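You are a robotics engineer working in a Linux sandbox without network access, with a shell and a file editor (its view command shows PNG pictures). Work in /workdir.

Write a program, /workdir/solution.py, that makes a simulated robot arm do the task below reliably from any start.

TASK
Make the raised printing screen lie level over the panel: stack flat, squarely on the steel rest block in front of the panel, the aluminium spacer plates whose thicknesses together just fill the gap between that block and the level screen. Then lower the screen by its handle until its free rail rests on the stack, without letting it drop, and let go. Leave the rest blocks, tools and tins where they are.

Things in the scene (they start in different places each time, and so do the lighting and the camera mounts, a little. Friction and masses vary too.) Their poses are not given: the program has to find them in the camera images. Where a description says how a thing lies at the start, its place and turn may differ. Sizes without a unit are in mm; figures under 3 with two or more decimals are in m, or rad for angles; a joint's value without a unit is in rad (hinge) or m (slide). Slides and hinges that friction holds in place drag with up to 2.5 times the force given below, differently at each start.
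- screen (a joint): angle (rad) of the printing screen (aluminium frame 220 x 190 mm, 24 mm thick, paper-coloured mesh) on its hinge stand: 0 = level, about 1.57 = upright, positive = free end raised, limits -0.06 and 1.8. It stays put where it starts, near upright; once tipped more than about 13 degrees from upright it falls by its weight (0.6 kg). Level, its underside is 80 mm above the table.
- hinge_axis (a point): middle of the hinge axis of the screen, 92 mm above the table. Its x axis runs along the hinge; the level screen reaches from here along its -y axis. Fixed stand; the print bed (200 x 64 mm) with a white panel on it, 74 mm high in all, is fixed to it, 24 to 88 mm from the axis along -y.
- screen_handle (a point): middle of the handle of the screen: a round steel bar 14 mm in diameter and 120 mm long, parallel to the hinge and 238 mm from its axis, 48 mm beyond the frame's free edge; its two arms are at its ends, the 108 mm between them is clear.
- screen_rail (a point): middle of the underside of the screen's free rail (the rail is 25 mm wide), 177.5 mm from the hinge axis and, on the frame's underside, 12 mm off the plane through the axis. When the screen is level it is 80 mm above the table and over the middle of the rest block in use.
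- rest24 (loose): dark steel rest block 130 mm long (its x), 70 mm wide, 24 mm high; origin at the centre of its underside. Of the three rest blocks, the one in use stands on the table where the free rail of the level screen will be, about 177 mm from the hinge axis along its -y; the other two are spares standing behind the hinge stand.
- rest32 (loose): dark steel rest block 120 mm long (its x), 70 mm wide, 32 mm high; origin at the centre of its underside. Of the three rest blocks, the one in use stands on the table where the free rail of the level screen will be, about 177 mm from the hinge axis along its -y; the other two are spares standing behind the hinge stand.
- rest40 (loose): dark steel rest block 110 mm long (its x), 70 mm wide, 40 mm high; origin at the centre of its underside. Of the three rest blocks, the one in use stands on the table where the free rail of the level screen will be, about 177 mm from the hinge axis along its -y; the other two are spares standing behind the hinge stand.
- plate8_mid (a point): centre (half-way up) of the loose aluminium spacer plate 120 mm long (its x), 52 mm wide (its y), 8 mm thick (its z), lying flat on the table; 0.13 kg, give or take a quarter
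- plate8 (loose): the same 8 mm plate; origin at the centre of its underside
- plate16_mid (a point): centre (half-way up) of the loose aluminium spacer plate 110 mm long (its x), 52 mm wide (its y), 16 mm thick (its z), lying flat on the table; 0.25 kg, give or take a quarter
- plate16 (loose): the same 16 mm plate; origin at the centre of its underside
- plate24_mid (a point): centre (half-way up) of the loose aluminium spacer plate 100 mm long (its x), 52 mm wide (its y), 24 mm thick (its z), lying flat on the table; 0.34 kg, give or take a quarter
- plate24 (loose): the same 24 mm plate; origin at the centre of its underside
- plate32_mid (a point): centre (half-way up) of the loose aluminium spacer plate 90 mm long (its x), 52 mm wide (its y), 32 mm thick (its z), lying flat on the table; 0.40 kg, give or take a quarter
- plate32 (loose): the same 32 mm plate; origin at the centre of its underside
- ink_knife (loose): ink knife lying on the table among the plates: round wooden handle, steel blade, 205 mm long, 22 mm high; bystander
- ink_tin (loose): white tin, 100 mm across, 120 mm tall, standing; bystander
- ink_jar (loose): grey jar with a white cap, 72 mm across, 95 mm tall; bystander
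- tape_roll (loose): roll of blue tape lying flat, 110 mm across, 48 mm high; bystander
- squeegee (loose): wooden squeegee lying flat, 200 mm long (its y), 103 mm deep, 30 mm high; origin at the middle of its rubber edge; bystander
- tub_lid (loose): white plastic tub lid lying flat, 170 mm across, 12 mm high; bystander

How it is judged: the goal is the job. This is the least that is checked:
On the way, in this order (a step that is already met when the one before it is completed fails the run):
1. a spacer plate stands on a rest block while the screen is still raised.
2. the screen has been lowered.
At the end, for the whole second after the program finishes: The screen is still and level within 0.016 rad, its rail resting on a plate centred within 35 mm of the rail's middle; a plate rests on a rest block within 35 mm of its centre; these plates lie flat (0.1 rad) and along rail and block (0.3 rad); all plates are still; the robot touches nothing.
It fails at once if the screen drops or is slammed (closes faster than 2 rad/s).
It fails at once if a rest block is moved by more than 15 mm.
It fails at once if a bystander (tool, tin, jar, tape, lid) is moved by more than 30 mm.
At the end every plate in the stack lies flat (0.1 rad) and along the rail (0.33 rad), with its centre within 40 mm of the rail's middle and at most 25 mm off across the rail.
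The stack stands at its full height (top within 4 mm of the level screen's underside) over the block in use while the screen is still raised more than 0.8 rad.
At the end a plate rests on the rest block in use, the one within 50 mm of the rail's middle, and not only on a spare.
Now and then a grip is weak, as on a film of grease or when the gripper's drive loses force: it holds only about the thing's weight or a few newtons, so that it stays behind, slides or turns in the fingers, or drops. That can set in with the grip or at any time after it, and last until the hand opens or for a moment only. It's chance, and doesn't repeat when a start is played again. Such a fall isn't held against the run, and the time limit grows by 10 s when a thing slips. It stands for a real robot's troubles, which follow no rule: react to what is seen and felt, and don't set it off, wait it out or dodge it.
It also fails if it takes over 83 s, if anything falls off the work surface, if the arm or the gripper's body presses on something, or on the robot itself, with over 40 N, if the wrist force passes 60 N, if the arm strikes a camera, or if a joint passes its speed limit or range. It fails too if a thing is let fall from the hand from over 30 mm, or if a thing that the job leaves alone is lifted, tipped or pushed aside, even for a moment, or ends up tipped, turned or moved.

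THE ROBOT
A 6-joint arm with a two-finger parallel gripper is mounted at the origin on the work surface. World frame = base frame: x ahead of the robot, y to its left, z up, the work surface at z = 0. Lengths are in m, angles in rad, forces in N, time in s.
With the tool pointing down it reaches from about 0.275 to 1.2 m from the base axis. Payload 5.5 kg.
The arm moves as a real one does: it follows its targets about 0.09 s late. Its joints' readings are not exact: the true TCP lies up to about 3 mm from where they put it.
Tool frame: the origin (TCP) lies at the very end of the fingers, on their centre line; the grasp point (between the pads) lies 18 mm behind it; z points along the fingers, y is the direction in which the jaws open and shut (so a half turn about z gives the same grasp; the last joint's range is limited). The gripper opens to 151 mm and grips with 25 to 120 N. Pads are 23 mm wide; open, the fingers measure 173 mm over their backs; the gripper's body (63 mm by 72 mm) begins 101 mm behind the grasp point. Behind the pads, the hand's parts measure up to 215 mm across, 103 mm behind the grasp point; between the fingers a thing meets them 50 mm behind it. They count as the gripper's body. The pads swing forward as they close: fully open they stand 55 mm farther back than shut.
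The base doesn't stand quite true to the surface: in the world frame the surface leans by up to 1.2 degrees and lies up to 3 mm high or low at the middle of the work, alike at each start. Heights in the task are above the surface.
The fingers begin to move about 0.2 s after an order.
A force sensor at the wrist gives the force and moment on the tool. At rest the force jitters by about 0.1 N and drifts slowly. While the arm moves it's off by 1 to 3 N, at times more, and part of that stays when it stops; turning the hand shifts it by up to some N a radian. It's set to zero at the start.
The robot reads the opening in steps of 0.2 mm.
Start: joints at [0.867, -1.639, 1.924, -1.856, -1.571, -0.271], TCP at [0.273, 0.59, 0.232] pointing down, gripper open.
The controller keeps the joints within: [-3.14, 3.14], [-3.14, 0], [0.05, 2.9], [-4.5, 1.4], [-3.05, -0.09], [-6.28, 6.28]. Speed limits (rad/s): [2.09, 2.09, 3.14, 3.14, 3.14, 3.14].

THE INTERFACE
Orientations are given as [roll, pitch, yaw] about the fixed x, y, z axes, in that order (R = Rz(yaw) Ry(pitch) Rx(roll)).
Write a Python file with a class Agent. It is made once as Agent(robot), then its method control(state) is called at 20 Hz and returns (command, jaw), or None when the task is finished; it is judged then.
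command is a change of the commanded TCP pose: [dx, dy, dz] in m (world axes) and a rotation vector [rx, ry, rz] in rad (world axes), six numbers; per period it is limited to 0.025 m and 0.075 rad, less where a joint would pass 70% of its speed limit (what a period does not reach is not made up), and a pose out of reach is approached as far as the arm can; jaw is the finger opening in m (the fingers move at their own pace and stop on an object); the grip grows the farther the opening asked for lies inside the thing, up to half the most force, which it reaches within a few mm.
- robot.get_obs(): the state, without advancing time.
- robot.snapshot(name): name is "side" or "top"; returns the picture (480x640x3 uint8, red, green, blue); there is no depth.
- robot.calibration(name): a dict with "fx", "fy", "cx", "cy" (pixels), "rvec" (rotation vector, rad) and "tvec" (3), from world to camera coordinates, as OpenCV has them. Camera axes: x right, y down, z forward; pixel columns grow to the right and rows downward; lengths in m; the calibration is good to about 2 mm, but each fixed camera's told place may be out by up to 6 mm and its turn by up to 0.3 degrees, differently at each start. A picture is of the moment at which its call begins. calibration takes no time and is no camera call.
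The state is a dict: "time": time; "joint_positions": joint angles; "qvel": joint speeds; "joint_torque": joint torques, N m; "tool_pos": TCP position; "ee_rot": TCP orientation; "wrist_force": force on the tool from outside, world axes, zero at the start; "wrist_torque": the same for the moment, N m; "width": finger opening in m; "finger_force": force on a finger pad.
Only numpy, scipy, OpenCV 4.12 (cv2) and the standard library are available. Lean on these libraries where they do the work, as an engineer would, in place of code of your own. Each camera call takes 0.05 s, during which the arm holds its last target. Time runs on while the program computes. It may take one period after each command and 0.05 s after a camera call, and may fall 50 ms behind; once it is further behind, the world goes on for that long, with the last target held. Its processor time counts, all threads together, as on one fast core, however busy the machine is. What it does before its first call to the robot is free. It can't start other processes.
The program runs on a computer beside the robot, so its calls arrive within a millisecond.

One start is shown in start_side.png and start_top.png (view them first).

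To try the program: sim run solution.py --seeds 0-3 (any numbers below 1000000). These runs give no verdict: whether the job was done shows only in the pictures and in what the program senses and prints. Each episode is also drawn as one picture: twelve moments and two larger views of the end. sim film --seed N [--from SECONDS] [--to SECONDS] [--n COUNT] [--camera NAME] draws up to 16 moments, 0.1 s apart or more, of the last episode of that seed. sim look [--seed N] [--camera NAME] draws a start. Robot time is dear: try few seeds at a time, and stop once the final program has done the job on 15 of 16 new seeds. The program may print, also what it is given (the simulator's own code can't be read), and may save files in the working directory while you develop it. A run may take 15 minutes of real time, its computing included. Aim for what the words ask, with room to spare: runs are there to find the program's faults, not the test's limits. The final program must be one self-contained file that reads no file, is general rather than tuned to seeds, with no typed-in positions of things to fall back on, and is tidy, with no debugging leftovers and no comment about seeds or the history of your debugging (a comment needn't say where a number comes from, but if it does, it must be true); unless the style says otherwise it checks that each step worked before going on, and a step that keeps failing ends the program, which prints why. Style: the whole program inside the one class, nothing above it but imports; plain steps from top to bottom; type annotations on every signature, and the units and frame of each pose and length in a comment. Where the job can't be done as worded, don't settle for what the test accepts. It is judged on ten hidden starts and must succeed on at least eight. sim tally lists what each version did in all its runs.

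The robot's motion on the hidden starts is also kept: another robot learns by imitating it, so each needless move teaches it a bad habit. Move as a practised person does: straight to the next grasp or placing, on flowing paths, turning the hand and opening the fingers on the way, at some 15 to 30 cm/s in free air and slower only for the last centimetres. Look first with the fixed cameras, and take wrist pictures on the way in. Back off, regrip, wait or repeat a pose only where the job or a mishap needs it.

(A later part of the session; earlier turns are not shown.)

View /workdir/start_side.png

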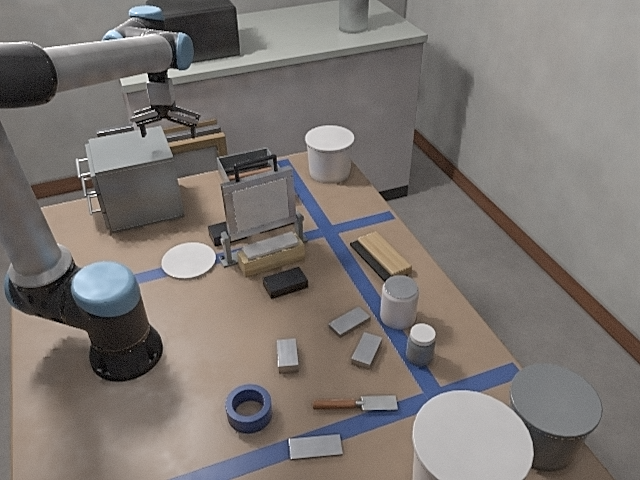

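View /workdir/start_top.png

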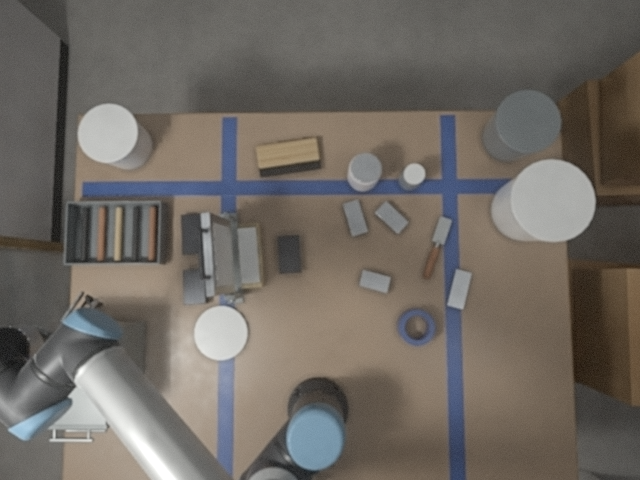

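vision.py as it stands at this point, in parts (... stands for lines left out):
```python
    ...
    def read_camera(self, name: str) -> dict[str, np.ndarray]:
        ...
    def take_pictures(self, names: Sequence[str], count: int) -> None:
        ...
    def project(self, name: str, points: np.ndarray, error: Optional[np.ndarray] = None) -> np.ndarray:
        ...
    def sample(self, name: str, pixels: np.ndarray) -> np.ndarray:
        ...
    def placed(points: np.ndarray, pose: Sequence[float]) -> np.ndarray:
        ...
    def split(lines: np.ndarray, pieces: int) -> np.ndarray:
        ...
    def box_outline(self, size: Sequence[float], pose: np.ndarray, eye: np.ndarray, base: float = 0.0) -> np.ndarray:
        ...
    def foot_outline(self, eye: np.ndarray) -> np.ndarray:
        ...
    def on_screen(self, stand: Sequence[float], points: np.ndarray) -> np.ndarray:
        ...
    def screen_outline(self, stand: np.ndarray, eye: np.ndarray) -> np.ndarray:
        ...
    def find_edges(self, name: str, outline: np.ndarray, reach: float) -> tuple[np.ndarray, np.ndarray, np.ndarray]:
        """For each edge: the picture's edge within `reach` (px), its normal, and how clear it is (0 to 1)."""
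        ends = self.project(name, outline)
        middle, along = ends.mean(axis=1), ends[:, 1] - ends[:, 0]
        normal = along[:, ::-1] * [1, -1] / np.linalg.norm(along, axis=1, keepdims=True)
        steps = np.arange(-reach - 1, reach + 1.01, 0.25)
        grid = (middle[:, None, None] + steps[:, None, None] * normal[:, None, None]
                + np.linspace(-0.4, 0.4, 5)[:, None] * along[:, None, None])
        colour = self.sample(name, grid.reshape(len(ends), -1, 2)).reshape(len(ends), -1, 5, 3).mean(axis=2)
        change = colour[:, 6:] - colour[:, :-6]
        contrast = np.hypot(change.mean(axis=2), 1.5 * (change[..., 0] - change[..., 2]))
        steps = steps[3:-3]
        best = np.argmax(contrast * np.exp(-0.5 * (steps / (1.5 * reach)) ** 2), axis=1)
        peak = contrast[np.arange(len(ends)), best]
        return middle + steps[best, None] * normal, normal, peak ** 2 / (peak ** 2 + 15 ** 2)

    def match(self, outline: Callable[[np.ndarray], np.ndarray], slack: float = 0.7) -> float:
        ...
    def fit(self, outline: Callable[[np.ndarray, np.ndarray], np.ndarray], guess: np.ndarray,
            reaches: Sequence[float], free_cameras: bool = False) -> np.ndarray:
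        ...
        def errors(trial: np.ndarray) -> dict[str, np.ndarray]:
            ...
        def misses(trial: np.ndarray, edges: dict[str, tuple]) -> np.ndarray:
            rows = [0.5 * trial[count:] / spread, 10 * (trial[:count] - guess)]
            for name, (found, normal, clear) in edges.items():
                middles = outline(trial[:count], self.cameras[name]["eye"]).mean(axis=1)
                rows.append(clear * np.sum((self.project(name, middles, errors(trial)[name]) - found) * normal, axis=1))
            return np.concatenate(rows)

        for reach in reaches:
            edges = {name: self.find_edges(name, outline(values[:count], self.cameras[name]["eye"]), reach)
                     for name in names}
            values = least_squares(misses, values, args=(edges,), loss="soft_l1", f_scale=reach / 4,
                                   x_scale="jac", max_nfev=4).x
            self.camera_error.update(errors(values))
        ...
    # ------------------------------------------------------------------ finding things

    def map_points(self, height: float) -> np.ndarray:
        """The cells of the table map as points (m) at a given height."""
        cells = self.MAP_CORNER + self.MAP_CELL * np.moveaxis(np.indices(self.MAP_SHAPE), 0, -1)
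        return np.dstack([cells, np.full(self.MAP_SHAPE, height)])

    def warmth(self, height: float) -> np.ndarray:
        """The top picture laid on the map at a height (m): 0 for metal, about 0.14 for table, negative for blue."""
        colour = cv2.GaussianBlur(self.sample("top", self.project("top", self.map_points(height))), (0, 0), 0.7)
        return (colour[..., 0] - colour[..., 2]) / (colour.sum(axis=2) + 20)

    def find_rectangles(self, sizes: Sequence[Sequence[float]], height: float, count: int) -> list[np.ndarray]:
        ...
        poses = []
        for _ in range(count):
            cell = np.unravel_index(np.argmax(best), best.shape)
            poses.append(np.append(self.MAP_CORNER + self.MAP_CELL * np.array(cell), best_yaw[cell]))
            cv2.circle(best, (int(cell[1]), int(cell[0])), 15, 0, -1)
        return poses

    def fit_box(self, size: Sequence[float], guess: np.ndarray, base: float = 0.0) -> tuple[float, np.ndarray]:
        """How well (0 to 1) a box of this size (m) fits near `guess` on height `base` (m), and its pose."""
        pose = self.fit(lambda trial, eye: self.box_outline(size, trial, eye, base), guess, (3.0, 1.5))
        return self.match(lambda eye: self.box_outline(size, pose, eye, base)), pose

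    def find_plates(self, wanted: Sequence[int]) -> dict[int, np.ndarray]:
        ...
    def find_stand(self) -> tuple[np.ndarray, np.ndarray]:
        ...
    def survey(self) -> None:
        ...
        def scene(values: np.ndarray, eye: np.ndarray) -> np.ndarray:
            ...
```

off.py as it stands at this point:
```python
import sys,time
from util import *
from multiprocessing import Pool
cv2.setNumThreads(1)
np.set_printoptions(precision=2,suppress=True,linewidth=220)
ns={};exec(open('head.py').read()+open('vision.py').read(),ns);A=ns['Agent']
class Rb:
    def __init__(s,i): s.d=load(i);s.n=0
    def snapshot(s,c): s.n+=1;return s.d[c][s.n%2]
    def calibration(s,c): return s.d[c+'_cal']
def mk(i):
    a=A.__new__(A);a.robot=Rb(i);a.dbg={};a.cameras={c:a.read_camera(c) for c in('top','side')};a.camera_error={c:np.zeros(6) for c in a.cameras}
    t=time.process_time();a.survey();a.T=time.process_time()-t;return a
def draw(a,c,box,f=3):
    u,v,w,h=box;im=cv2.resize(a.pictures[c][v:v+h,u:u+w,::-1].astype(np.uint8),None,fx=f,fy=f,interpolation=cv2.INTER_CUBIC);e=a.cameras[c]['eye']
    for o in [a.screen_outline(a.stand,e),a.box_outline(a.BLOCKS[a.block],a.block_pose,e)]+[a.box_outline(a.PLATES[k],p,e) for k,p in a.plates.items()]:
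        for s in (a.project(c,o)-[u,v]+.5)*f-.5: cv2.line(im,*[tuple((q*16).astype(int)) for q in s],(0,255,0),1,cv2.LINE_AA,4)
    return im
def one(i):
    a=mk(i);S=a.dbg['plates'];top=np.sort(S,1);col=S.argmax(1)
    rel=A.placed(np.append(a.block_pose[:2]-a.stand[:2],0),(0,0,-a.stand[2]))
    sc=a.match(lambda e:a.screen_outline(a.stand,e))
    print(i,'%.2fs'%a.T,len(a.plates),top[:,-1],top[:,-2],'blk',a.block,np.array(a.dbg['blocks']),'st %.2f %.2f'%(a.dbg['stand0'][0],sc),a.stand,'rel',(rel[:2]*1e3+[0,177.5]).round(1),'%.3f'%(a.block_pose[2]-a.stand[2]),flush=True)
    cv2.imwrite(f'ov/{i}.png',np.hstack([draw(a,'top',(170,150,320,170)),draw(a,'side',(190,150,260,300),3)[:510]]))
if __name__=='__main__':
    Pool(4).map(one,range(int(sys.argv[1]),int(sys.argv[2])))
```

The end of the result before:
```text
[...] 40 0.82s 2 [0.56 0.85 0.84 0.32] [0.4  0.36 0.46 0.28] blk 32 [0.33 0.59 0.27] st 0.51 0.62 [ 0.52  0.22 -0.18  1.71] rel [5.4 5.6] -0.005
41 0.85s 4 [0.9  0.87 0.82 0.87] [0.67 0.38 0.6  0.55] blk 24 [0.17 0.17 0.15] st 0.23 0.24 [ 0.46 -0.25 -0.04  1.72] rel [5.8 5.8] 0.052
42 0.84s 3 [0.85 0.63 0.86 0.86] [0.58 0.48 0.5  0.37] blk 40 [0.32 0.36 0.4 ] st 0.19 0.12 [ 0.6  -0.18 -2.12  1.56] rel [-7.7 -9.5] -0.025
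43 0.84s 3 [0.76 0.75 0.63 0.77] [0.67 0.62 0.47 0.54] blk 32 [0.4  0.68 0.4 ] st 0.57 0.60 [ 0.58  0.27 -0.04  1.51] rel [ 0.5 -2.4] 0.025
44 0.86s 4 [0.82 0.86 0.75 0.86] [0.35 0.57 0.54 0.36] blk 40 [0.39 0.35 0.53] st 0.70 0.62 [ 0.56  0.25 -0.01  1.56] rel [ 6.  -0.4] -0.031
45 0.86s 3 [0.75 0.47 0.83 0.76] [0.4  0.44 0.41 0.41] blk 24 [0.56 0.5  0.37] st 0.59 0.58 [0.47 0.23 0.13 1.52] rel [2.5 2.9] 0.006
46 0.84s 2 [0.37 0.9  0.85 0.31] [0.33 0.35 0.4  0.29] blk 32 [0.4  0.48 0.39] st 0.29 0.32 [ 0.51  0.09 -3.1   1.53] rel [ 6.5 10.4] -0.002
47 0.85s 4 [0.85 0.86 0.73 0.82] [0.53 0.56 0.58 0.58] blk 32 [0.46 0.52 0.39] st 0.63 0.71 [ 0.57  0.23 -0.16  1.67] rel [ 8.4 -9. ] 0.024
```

```bash
cd /workdir; python3 - <<'E'
s=open('vision.py').read()
s=s.replace('''            values = least_squares(misses, values, args=(edges,), loss="soft_l1", f_scale=reach / 4,
                                   x_scale="jac", max_nfev=4).x
''','''            values = values + least_squares(lambda step: misses(values + step, edges), np.zeros(len(values)),
                                            loss="soft_l1", f_scale=reach / 3, x_scale=0.02, ftol=0.01).x
''')
open('vision.py','w').write(s)
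E
OMP_NUM_THREADS=1 python3 off.py 0 48 | sort -n; python3 -c "
import cv2,numpy as np
cv2.imwrite('a.png',np.vstack([cv2.imread(f'ov/{i}.png') for i in (15,16,29)]))"
```

View /workdir/a.png

```text
0 0.86s 4 [0.82 0.87 0.84 0.83] [0.44 0.54 0.35 0.31] blk 32 [0.31 0.63 0.29] st 0.44 0.63 [ 0.55  0.15 -0.18  1.47] rel [2.5 0.1] -0.050
1 0.80s 3 [0.6  0.75 0.75 0.73] [0.44 0.5  0.59 0.62] blk 24 [0.59 0.5  0.42] st 0.49 0.45 [0.52 0.14 0.17 1.62] rel [3.2 6.9] -0.002
2 0.85s 4 [0.71 0.68 0.71 0.6 ] [0.53 0.54 0.46 0.51] blk 40 [0.36 0.28 0.5 ] st 0.53 0.51 [ 0.57  0.18 -0.01  1.58] rel [7.3 5.1] -0.028
3 0.88s 3 [0.81 0.47 0.86 0.79] [0.32 0.35 0.46 0.36] blk 32 [0.34 0.36 0.27] st 0.44 0.54 [0.52 0.17 0.02 1.72] rel [-0.5  1.2] -0.101
4 0.82s 4 [0.83 0.87 0.89 0.87] [0.59 0.62 0.64 0.57] blk 24 [0.72 0.44 0.5 ] st 0.48 0.62 [ 0.58  0.2  -0.17  1.58] rel [2.3 0.3] -0.028
5 0.83s 4 [0.8  0.84 0.87 0.78] [0.55 0.61 0.6  0.56] blk 32 [0.35 0.64 0.35] st 0.66 0.62 [ 0.58  0.2  -0.1   1.64] rel [ 0.6 -0.4] 0.006
6 0.83s 3 [0.83 0.88 0.8  0.48] [0.38 0.6  0.55 0.43] blk 40 [0.26 0.35 0.61] st 0.53 0.51 [ 0.53  0.23 -0.05  1.59] rel [8.2 1.5] 0.017
7 0.83s 4 [0.89 0.89 0.86 0.9 ] [0.53 0.56 0.54 0.5 ] blk 40 [0.43 0.38 0.46] st 0.46 0.59 [ 0.55  0.22 -0.12  1.62] rel [0. 0.] 0.057
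8 0.84s 3 [0.47 0.88 0.46 0.83] [0.32 0.29 0.44 0.35] blk 40 [0.56 0.57 0.73] st 0.51 0.42 [0.47 0.22 0.12 1.41] rel [ 6.2 -0.6] -0.006
9 0.81s 3 [0.86 0.79 0.62 0.85] [0.4  0.35 0.46 0.4 ] blk 24 [0.65 0.46 0.35] st 0.61 0.60 [0.57 0.2  0.12 1.5 ] rel [ 3.  -0.5] 0.019
10 0.83s 4 [0.87 0.92 0.87 0.89] [0.73 0.64 0.62 0.64] blk 40 [0.34 0.29 0.54] st 0.57 0.58 [ 0.58  0.19 -0.14  1.58] rel [ 0.9 -2.2] 0.000
11 0.83s 4 [0.86 0.86 0.82 0.85] [0.56 0.48 0.43 0.35] blk 24 [0.61 0.49 0.35] st 0.52 0.38 [0.61 0.15 0.02 1.44] rel [-6.4  3.4] -0.005
12 0.83s 3 [0.83 0.76 0.56 0.36] [0.49 0.4  0.48 0.34] blk 32 [0.45 0.71 0.46] st 0.58 0.48 [0.57 0.16 0.14 1.38] rel [-4.8 -0.4] 0.007
13 0.84s 4 [0.81 0.89 0.84 0.88] [0.63 0.7  0.64 0.64] blk 40 [0.25 0.32 0.37] st 0.14 0.11 [ 0.52 -0.52 -2.61  1.37] rel [6.5 5.3] 0.005
14 0.82s 3 [0.53 0.87 0.78 0.86] [0.42 0.57 0.53 0.35] blk 40 [0.4  0.35 0.58] st 0.57 0.47 [0.56 0.21 0.15 1.54] rel [4.6 0.8] 0.010
15 0.80s 1 [0.44 0.75 0.4  0.34] [0.32 0.32 0.3  0.28] blk 24 [0.58 0.51 0.39] st 0.49 0.56 [ 0.55  0.23 -0.19  1.68] rel [-2.9  0.8] 0.035
16 0.80s 2 [0.58 0.79 0.49 0.33] [0.48 0.49 0.3  0.33] blk 24 [0.64 0.41 0.35] st 0.55 0.50 [ 0.55  0.21 -0.06  1.38] rel [ 6.8 -1. ] 0.029
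17 0.82s 3 [0.86 0.51 0.89 0.9 ] [0.4  0.32 0.6  0.3 ] blk 32 [0.33 0.6  0.33] st 0.62 0.67 [ 0.57  0.19 -0.05  1.53] rel [ 0.  -0.7] 0.013
18 0.83s 4 [0.91 0.92 0.83 0.91] [0.61 0.59 0.67 0.38] blk 32 [0.37 0.67 0.38] st 0.56 0.55 [ 0.57  0.14 -0.17  1.64] rel [8.8 0.5] 0.026
19 0.79s 2 [0.34 0.34 0.87 0.83] [0.27 0.31 0.38 0.36] blk 24 [0.65 0.27 0.32] st 0.49 0.53 [ 0.55  0.21 -0.16  1.48] rel [-3.4  3.4] -0.008
20 0.83s 3 [0.82 0.66 0.81 0.8 ] [0.5  0.32 0.53 0.3 ] blk 40 [0.34 0.53 0.6 ] st 0.45 0.50 [0.6  0.14 0.16 1.53] rel [-24.    4.3] -0.042
21 0.84s 4 [0.83 0.76 0.77 0.76] [0.46 0.41 0.64 0.61] blk 24 [0.5  0.28 0.41] st 0.49 0.50 [ 0.54  0.23 -0.16  1.51] rel [-7.   8.6] 0.003
22 0.79s 2 [0.45 0.89 0.9  0.41] [0.42 0.54 0.48 0.35] blk 40 [0.2  0.15 0.25] st 0.47 0.57 [ 0.6   0.12 -0.01  1.5 ] rel [  2.7 -11.7] 0.043
23 0.82s 3 [0.77 0.82 0.46 0.86] [0.73 0.48 0.34 0.4 ] blk 32 [0.45 0.63 0.46] st 0.59 0.56 [ 0.56  0.23 -0.16  1.56] rel [2.8 2.8] -0.009
24 0.83s 4 [0.85 0.86 0.89 0.89] [0.34 0.5  0.49 0.27] blk 24 [0.45 0.43 0.27] st 0.52 0.50 [0.55 0.15 0.01 1.67] rel [5.2 9.4] -0.045
25 0.81s 2 [0.43 0.83 0.73 0.34] [0.34 0.53 0.24 0.31] blk 32 [0.45 0.63 0.46] st 0.58 0.49 [0.56 0.2  0.09 1.53] rel [6.1 0.2] 0.017
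26 0.82s 3 [0.81 0.79 0.58 0.74] [0.5  0.59 0.53 0.46] blk 24 [0.56 0.41 0.32] st 0.48 0.52 [0.57 0.21 0.09 1.55] rel [-1.9 -2.3] -0.012
27 0.84s 4 [0.7  0.81 0.8  0.75] [0.52 0.5  0.53 0.43] blk 40 [0.28 0.27 0.44] st 0.35 0.24 [ 0.49  0.14 -3.17  1.39] rel [-6.8 12.3] 0.008
28 0.86s 4 [0.7  0.65 0.75 0.66] [0.6  0.44 0.56 0.52] blk 40 [0.45 0.52 0.65] st 0.55 0.56 [ 0.58  0.17 -0.19  1.33] rel [-2.  -1.4] -0.006
29 0.85s 4 [0.75 0.82 0.72 0.73] [0.6  0.63 0.59 0.5 ] blk 24 [0.39 0.36 0.34] st 0.37 0.27 [ 0.59  0.14 -0.01  1.77] rel [14.7  8.4] -0.027
30 0.81s 2 [0.85 0.51 0.44 0.77] [0.31 0.33 0.43 0.26] blk 24 [0.68 0.44 0.32] st 0.57 0.47 [0.56 0.19 0.06 1.68] rel [-4.1  0.7] -0.006
31 0.84s 4 [0.85 0.86 0.82 0.84] [0.7  0.52 0.64 0.61] blk 40 [0.37 0.46 0.57] st 0.50 0.56 [ 0.58  0.15 -0.02  1.63] rel [ 5.3 -1.1] -0.010
32 0.81s 3 [0.92 0.88 0.89 0.57] [0.45 0.53 0.39 0.31] blk 24 [0.34 0.3  0.19] st 0.44 0.62 [ 0.6   0.17 -0.09  1.52] rel [ 6.3 -1.9] -0.089
33 0.81s 4 [0.85 0.88 0.85 0.84] [0.53 0.6  0.42 0.62] blk 40 [0.41 0.38 0.56] st 0.58 0.55 [ 0.47  0.29 -0.1   1.69] rel [ 1.8 -0.9] 0.019
34 0.82s 2 [0.45 0.43 0.81 0.78] [0.4  0.43 0.57 0.34] blk 24 [0.44 0.3  0.27] st 0.51 0.60 [0.59 0.12 0.19 1.51] rel [-1.2 -1.6] -0.047
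35 0.85s 2 [0.75 0.61 0.74 0.3 ] [0.47 0.48 0.39 0.28] blk 40 [0.2  0.21 0.23] st 0.18 0.19 [ 0.62 -0.66 -3.15  1.39] rel [3.3 4.7] 0.006
36 0.83s 3 [0.63 0.9  0.87 0.89] [0.51 0.42 0.64 0.6 ] blk 32 [0.4  0.61 0.45] st 0.48 0.54 [ 0.59  0.14 -0.03  1.61] rel [-3.7 -3.1] 0.023
37 0.81s 3 [0.58 0.87 0.9  0.91] [0.43 0.52 0.67 0.55] blk 32 [0.35 0.58 0.38] st 0.62 0.60 [0.5  0.28 0.08 1.67] rel [ 1.4 -0. ] 0.018
38 0.83s 4 [0.86 0.87 0.83 0.82] [0.56 0.55 0.43 0.61] blk 24 [0.59 0.44 0.31] st 0.51 0.56 [0.45 0.28 0.05 1.48] rel [ 5.6 -1. ] -0.002
39 0.78s 1 [0.25 0.37 0.85 0.32] [0.24 0.28 0.39 0.31] blk 24 [0.66 0.53 0.33] st 0.53 0.44 [0.53 0.22 0.11 1.41] rel [6.7 1.8] 0.036
40 0.82s 2 [0.55 0.87 0.86 0.37] [0.42 0.36 0.47 0.3 ] blk 32 [0.32 0.6  0.28] st 0.49 0.63 [ 0.52  0.22 -0.18  1.71] rel [4.6 5.6] -0.014
41 0.82s 4 [0.91 0.85 0.81 0.87] [0.68 0.4  0.61 0.54] blk 24 [0.18 0.16 0.16] st 0.23 0.24 [ 0.46 -0.25 -0.04  1.72] rel [5.5 6.4] 0.050
42 0.84s 3 [0.84 0.63 0.86 0.85] [0.57 0.46 0.51 0.36] blk 40 [0.32 0.36 0.41] st 0.19 0.14 [ 0.61 -0.19 -2.08  1.54] rel [-14.3 -15.8] -0.065
43 0.84s 3 [0.75 0.75 0.62 0.76] [0.64 0.62 0.47 0.62] blk 32 [0.41 0.68 0.4 ] st 0.57 0.60 [ 0.58  0.27 -0.04  1.51] rel [ 0.9 -2.5] 0.023
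44 0.82s 4 [0.81 0.87 0.74 0.86] [0.35 0.55 0.53 0.35] blk 40 [0.38 0.34 0.53] st 0.70 0.60 [ 0.56  0.25 -0.01  1.56] rel [ 6.2 -0.4] -0.034
45 0.84s 3 [0.73 0.44 0.82 0.74] [0.4  0.42 0.39 0.4 ] blk 24 [0.56 0.5  0.35] st 0.57 0.58 [0.47 0.23 0.13 1.52] rel [2.  2.8] 0.006
46 0.81s 2 [0.35 0.89 0.85 0.32] [0.32 0.32 0.4  0.3 ] blk 32 [0.4  0.5  0.43] st 0.29 0.26 [ 0.51  0.08 -3.13  1.46] rel [10.2  8.7] 0.020
47 0.83s 4 [0.84 0.86 0.74 0.81] [0.53 0.55 0.59 0.58] blk 32 [0.44 0.51 0.34] st 0.64 0.70 [ 0.57  0.23 -0.16  1.67] rel [ 8.4 -8.4] 0.026
```

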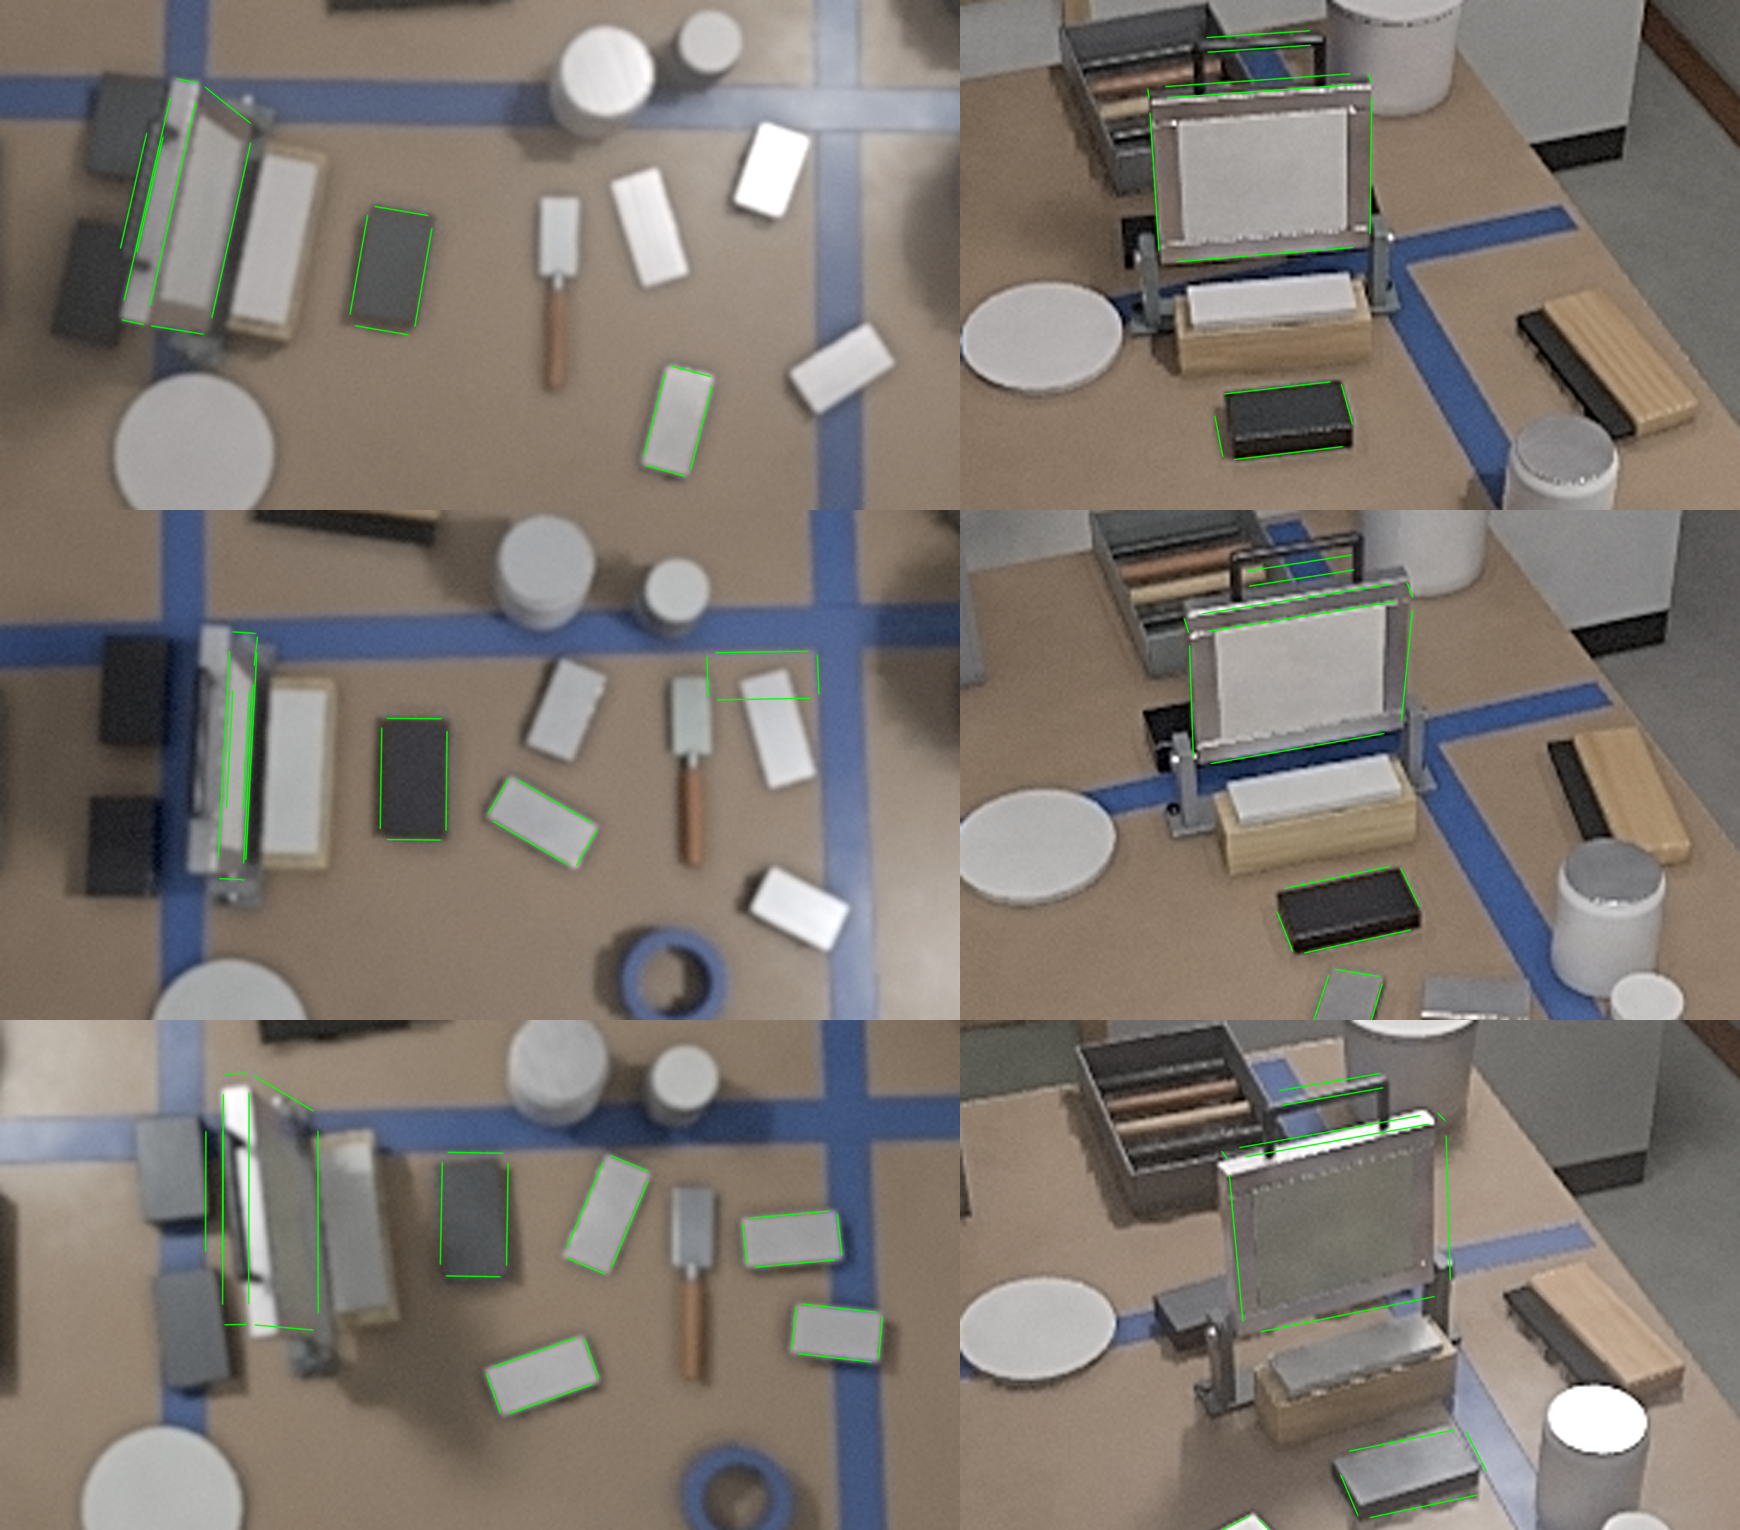

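```bash
cd /workdir; python3 - <<'E'
s=open('vision.py').read()
a=s.index('    def warmth(');b=s.index('    def fit_box(')
s=s[:a]+'''    def top_map(self, height: float) -> np.ndarray:
        """The top picture laid on the map's cells at a height (m)."""
        return cv2.GaussianBlur(self.sample("top", self.project("top", self.map_points(height))), (0, 0), 0.7)

    @staticmethod
    def warmth(colour: np.ndarray) -> np.ndarray:
        """About 0 for metal, 0.14 for the brown table, and negative for blue, in light or shade."""
        return (colour[..., 0] - colour[..., 2]) / (colour.sum(axis=-1) + 20)

    def find_rectangles(self, sizes: Sequence[Sequence[float]], height: float, count: int) -> list[np.ndarray]:
        """Rough poses of the best grey rectangles with one of the sizes (m), their tops near `height` (m)."""
        colour = self.top_map(height)
        warmth = self.warmth(colour)
        layers = np.dstack([np.log(colour.mean(axis=2) + 20), 4 * warmth, np.clip((0.1 - abs(warmth)) / 0.05, 0, 1)])
        rows, columns = self.MAP_SHAPE
        side = int(np.hypot(rows, columns))
        best, best_yaw = np.zeros(self.MAP_SHAPE), np.zeros(self.MAP_SHAPE)
        for yaw in np.linspace(0, np.pi, 30, endpoint=False):
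            warp = cv2.getRotationMatrix2D((columns / 2, rows / 2), -np.degrees(yaw), 1)
            warp[:, 2] += (side - columns) / 2, (side - rows) / 2
            bright, warm, grey = cv2.split(cv2.warpAffine(layers, warp, (side, side), borderMode=cv2.BORDER_REPLICATE))
            flanks, ends = (cv2.blur(np.minimum(cv2.magnitude(cv2.Sobel(bright, -1, *axis), cv2.Sobel(warm, -1, *axis)), 1.5),
                                     stretch) for axis, stretch in (((1, 0), (1, 27)), ((0, 1), (15, 1))))
            half_width = round(sizes[0][1] / 2 / self.MAP_CELL)
            score = cv2.blur(grey, (13, 27)) * np.roll(flanks, half_width, 1) * np.roll(flanks, -half_width, 1)
            score *= np.max([np.roll(ends, half, 0) * np.roll(ends, -half, 0)
                             for half in (round(size[0] / 2 / self.MAP_CELL) for size in sizes)], axis=0)
            score = cv2.warpAffine(score, warp, (columns, rows), flags=cv2.INTER_LINEAR | cv2.WARP_INVERSE_MAP)
            best_yaw[score > best] = yaw
            best = np.maximum(best, score)
        poses = []
        for _ in range(count):
            cell = np.unravel_index(np.argmax(best), best.shape)
            poses.append(np.append(self.MAP_CORNER + self.MAP_CELL * np.array(cell), best_yaw[cell]))
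            cv2.circle(best, (int(cell[1]), int(cell[0])), 15, 0, -1)
        return poses

'''+s[b:]
s=s.replace('''        change = colour[:, 6:] - colour[:, :-6]
''','''        change = 120 * (colour[:, 6:] - colour[:, :-6]) / (0.5 * (colour[:, 6:] + colour[:, :-6]).mean(axis=2, keepdims=True) + 10)
''')
open('vision.py','w').write(s)
E
OMP_NUM_THREADS=1 python3 off.py 0 48 | sort -n; python3 - <<'E'
from off import *
ims=[]
for i in (4,5,17,47):
    a=mk(i);r=[]
    for c,z in(('top',.074),('side',.074)):
        g=np.stack(np.meshgrid(np.arange(-.13,.13,.0004),np.arange(0,-.12,-.0004)),-1);g=np.dstack([g,np.full(g.shape[:2],z)])
        r.append(a.sample(c,a.project(c,a.placed(g,a.stand))))
    g=np.stack(np.meshgrid(np.arange(-.13,.13,.0004),np.arange(.1,-.02,-.0004)),-1);g=np.dstack([g[...,0],np.full(g.shape[:2],-.088),g[...,1]])
    r.append(a.sample(c,a.project(c,a.placed(g,a.stand))))
    ims.append(np.hstack([x[:300] for x in r]))
cv2.imwrite('a.png',np.vstack(ims)[:,:,::-1].astype(np.uint8))
E
```

View /workdir/a.png

```text
0 0.70s 4 [0.68 0.73 0.66 0.66] [0.56 0.63 0.44 0.43] blk 40 [0.35 0.3  0.39] st 0.25 0.20 [0.63 0.09 2.73 1.59] rel [29.5  9.1] 0.176
1 0.70s 4 [0.69 0.61 0.69 0.66] [0.53 0.56 0.54 0.54] blk 32 [0.33 0.38 0.31] st 0.26 0.26 [0.56 0.47 0.03 1.7 ] rel [21.1 -1.5] 0.141
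2 0.68s 3 [0.52 0.62 0.71 0.62] [0.35 0.54 0.44 0.48] blk 40 [0.3  0.38 0.44] st 0.23 0.19 [ 0.45 -0.31  1.03  1.44] rel [-14.8   1.6] -0.088
3 0.77s 4 [0.72 0.67 0.77 0.71] [0.4  0.44 0.36 0.35] blk 32 [0.41 0.48 0.36] st 0.24 0.27 [ 0.45  0.14 -3.09  1.65] rel [11.  18.5] -0.055
4 0.69s 4 [0.77 0.78 0.77 0.83] [0.56 0.62 0.58 0.52] blk 32 [0.38 0.39 0.35] st 0.31 0.22 [0.66 0.15 2.95 1.68] rel [1.8 3.7] 0.036
5 0.71s 4 [0.8  0.8  0.85 0.78] [0.54 0.57 0.52 0.58] blk 40 [0.22 0.26 0.44] st 0.26 0.21 [ 0.46 -0.24 -0.11  1.7 ] rel [-18.6  -9.8] -0.064
6 0.68s 4 [0.8  0.77 0.73 0.79] [0.53 0.6  0.59 0.55] blk 40 [0.24 0.2  0.24] st 0.20 0.14 [ 0.58 -0.03  0.79  1.3 ] rel [-2.1 -2.7] 0.093
7 0.70s 4 [0.78 0.8  0.76 0.81] [0.51 0.54 0.56 0.42] blk 32 [0.31 0.4  0.32] st 0.19 0.12 [0.56 0.36 0.82 1.69] rel [-6.2 12.2] -0.025
8 0.75s 4 [0.75 0.78 0.72 0.69] [0.52 0.65 0.52 0.47] blk 24 [0.42 0.3  0.36] st 0.22 0.11 [ 0.93 -0.38 -1.58  1.35] rel [-40.   4.] 0.027
9 0.76s 4 [0.77 0.72 0.72 0.77] [0.4  0.51 0.6  0.46] blk 24 [0.4  0.25 0.32] st 0.18 0.15 [ 0.48 -0.17 -0.02  1.36] rel [ -3.6 -14.6] -0.004
10 0.71s 4 [0.76 0.84 0.78 0.8 ] [0.59 0.61 0.66 0.55] blk 32 [0.26 0.36 0.31] st 0.19 0.10 [ 0.61 -0.4   2.43  1.76] rel [23.1 -5.1] 0.172
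11 0.71s 4 [0.8  0.78 0.72 0.74] [0.44 0.51 0.49 0.4 ] blk 40 [0.33 0.38 0.47] st 0.22 0.18 [ 0.67  0.1  -3.18  1.43] rel [ 4.2 -0.2] 0.070
12 0.69s 4 [0.83 0.77 0.68 0.69] [0.59 0.64 0.49 0.48] blk 32 [0.53 0.7  0.6 ] st 0.53 0.60 [0.57 0.16 0.14 1.49] rel [-4.4  3.6] 0.012
13 0.67s 4 [0.74 0.78 0.75 0.81] [0.62 0.67 0.61 0.59] blk 40 [0.26 0.19 0.34] st 0.22 0.17 [0.51 0.26 1.46 1.53] rel [ 9.4 -0.6] -0.020
14 0.72s 4 [0.77 0.78 0.65 0.81] [0.49 0.57 0.49 0.38] blk 40 [0.31 0.31 0.32] st 0.24 0.17 [ 0.56  0.4  -0.19  1.6 ] rel [-12.4 -11.3] 0.108
15 0.70s 4 [0.62 0.69 0.69 0.65] [0.53 0.62 0.58 0.35] blk 40 [0.29 0.28 0.33] st 0.29 0.27 [ 0.67  0.31 -1.54  1.46] rel [ 18.7 -11.9] -0.087
16 0.69s 4 [0.75 0.74 0.69 0.7 ] [0.49 0.59 0.54 0.41] blk 24 [0.6  0.5  0.41] st 0.57 0.47 [ 0.55  0.21 -0.06  1.39] rel [7.2 1.3] 0.032
17 0.70s 4 [0.84 0.64 0.84 0.8 ] [0.56 0.53 0.58 0.3 ] blk 24 [0.34 0.33 0.3 ] st 0.20 0.15 [ 0.61 -0.42  2.44  1.38] rel [14.4 -1.2] -0.016
18 0.68s 4 [0.8  0.81 0.72 0.81] [0.65 0.57 0.63 0.4 ] blk 32 [0.4  0.7  0.52] st 0.58 0.55 [ 0.57  0.14 -0.17  1.64] rel [8.4 1.2] 0.032
19 0.72s 4 [0.8  0.72 0.72 0.71] [0.6  0.41 0.58 0.53] blk 32 [0.2  0.39 0.31] st 0.27 0.21 [ 0.66 -0.07 -0.06  1.6 ] rel [12.2 -3.6] 0.072
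20 0.72s 4 [0.74 0.79 0.72 0.76] [0.65 0.66 0.54 0.47] blk 32 [0.38 0.55 0.47] st 0.49 0.52 [0.58 0.14 0.13 1.53] rel [10.8  8.1] -0.001
21 0.73s 4 [0.78 0.65 0.68 0.7 ] [0.44 0.54 0.59 0.62] blk 40 [0.19 0.23 0.37] st 0.21 0.15 [ 0.46 -0.23  0.04  1.58] rel [-24.6  -4.6] -0.054
22 0.73s 4 [0.84 0.83 0.84 0.68] [0.45 0.54 0.41 0.43] blk 24 [0.31 0.27 0.21] st 0.18 0.19 [ 0.63 -0.41  2.54  1.44] rel [ 16.1 -10. ] 0.043
23 0.70s 4 [0.74 0.8  0.75 0.81] [0.67 0.46 0.48 0.4 ] blk 32 [0.23 0.46 0.35] st 0.16 0.15 [ 0.69 -0.26 -0.61  1.43] rel [2.4 9.2] 0.011
24 0.71s 4 [0.8  0.78 0.82 0.78] [0.43 0.5  0.47 0.38] blk 24 [0.49 0.41 0.44] st 0.25 0.18 [ 0.53 -0.34  2.65  1.56] rel [-1.5 -5.9] -0.024
25 0.73s 4 [0.66 0.7  0.64 0.67] [0.5  0.58 0.58 0.38] blk 32 [0.49 0.66 0.48] st 0.58 0.49 [0.56 0.19 0.08 1.54] rel [7.4 1.6] 0.025
26 0.72s 4 [0.83 0.81 0.84 0.79] [0.63 0.63 0.58 0.58] blk 40 [0.31 0.34 0.38] st 0.22 0.17 [ 0.46 -0.26 -1.57  1.82] rel [0.9 6.9] -0.006
27 0.71s 4 [0.63 0.65 0.67 0.63] [0.6  0.52 0.49 0.4 ] blk 32 [0.43 0.46 0.44] st 0.19 0.11 [ 0.68  0.13 -3.19  1.45] rel [ 1.7 12.8] -0.052
28 0.72s 4 [0.59 0.59 0.62 0.6 ] [0.58 0.41 0.56 0.49] blk 32 [0.53 0.6  0.45] st 0.31 0.30 [0.49 0.14 2.94 1.7 ] rel [-5.1 10. ] 0.039
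29 0.71s 4 [0.63 0.73 0.65 0.62] [0.62 0.63 0.54 0.42] blk 24 [0.43 0.35 0.18] st 0.30 0.19 [ 0.5   0.1  -3.09  1.39] rel [0.9 4.5] 0.065
30 0.71s 3 [0.75 0.73 0.7  0.34] [0.56 0.56 0.48 0.32] blk 32 [0.41 0.46 0.45] st 0.24 0.21 [ 0.55 -0.27 -0.57  1.66] rel [14.7 -4.2] 0.070
31 0.71s 4 [0.72 0.75 0.68 0.7 ] [0.56 0.44 0.61 0.53] blk 32 [0.52 0.53 0.4 ] st 0.37 0.31 [ 0.52  0.11 -3.16  1.59] rel [9.9 8. ] 0.043
32 0.70s 4 [0.83 0.77 0.82 0.79] [0.52 0.53 0.37 0.54] blk 32 [0.19 0.29 0.25] st 0.20 0.15 [0.59 0.03 0.02 1.67] rel [16.9 -6. ] 0.076
33 0.70s 4 [0.76 0.8  0.76 0.74] [0.51 0.6  0.46 0.54] blk 40 [0.23 0.23 0.25] st 0.19 0.16 [ 0.53 -0.32  2.04  1.28] rel [  3.7 -10.6] -0.050
34 0.73s 4 [0.61 0.57 0.71 0.65] [0.56 0.54 0.54 0.39] blk 40 [0.26 0.45 0.57] st 0.21 0.18 [ 0.63 -0.08  0.11  1.43] rel [ -3.3 -11.3] -0.154
35 0.72s 4 [0.67 0.58 0.6  0.56] [0.52 0.55 0.41 0.45] blk 32 [0.35 0.37 0.37] st 0.17 0.12 [ 0.43 -0.32  1.21  1.8 ] rel [-2.9 -1.2] -0.047
36 0.72s 4 [0.78 0.79 0.76 0.76] [0.55 0.53 0.62 0.6 ] blk 32 [0.2  0.28 0.25] st 0.21 0.16 [ 0.58 -0.1   0.93  1.44] rel [-12.9  -5.6] -0.017
37 0.70s 4 [0.77 0.75 0.78 0.78] [0.59 0.58 0.66 0.58] blk 40 [0.28 0.29 0.33] st 0.21 0.16 [ 0.6  -0.36  2.08  1.78] rel [19.   9.2] 0.119
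38 0.72s 4 [0.83 0.75 0.79 0.73] [0.53 0.5  0.47 0.59] blk 32 [0.3  0.3  0.27] st 0.16 0.12 [ 0.5  -0.27 -0.89  1.78] rel [  7.4 -11.9] 0.063
39 0.74s 4 [0.79 0.68 0.7  0.71] [0.64 0.43 0.58 0.35] blk 40 [0.33 0.38 0.46] st 0.18 0.14 [ 0.75 -0.   -0.64  1.38] rel [11.9 -6.8] 0.155
40 0.70s 4 [0.79 0.79 0.8  0.81] [0.51 0.47 0.57 0.43] blk 24 [0.33 0.32 0.29] st 0.19 0.12 [ 0.6  -0.4   2.44  1.68] rel [-10.3   8. ] -0.066
41 0.70s 4 [0.84 0.82 0.79 0.84] [0.6  0.41 0.56 0.53] blk 32 [0.26 0.37 0.3 ] st 0.17 0.15 [ 0.66 -0.2  -0.29  1.52] rel [1.4 1.5] -0.045
42 0.72s 4 [0.78 0.75 0.77 0.82] [0.63 0.61 0.51 0.49] blk 24 [0.3  0.19 0.27] st 0.19 0.19 [ 0.6  -0.27 -3.15  1.39] rel [-1.5  8. ] -0.007
43 0.72s 4 [0.64 0.63 0.6  0.65] [0.56 0.55 0.57 0.49] blk 32 [0.41 0.67 0.48] st 0.59 0.59 [ 0.58  0.26 -0.04  1.51] rel [ 1.3 -1. ] 0.027
44 0.70s 3 [0.37 0.8  0.68 0.8 ] [0.31 0.46 0.49 0.42] blk 40 [0.42 0.34 0.42] st 0.15 0.14 [ 0.6  -0.29 -3.3   1.37] rel [11.5  6. ] 0.107
45 0.72s 4 [0.64 0.71 0.74 0.65] [0.35 0.47 0.56 0.38] blk 24 [0.54 0.45 0.25] st 0.61 0.56 [0.47 0.23 0.13 1.53] rel [3.9 4.2] 0.007
46 0.69s 4 [0.71 0.82 0.78 0.78] [0.32 0.47 0.51 0.39] blk 32 [0.43 0.52 0.36] st 0.29 0.24 [ 0.51  0.09 -3.14  1.42] rel [15.  12.4] 0.036
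47 0.70s 4 [0.77 0.75 0.62 0.7 ] [0.51 0.55 0.53 0.5 ] blk 40 [0.3  0.3  0.37] st 0.19 0.11 [ 0.53 -0.47 -1.92  1.46] rel [-15.6   2.1] 0.060
```

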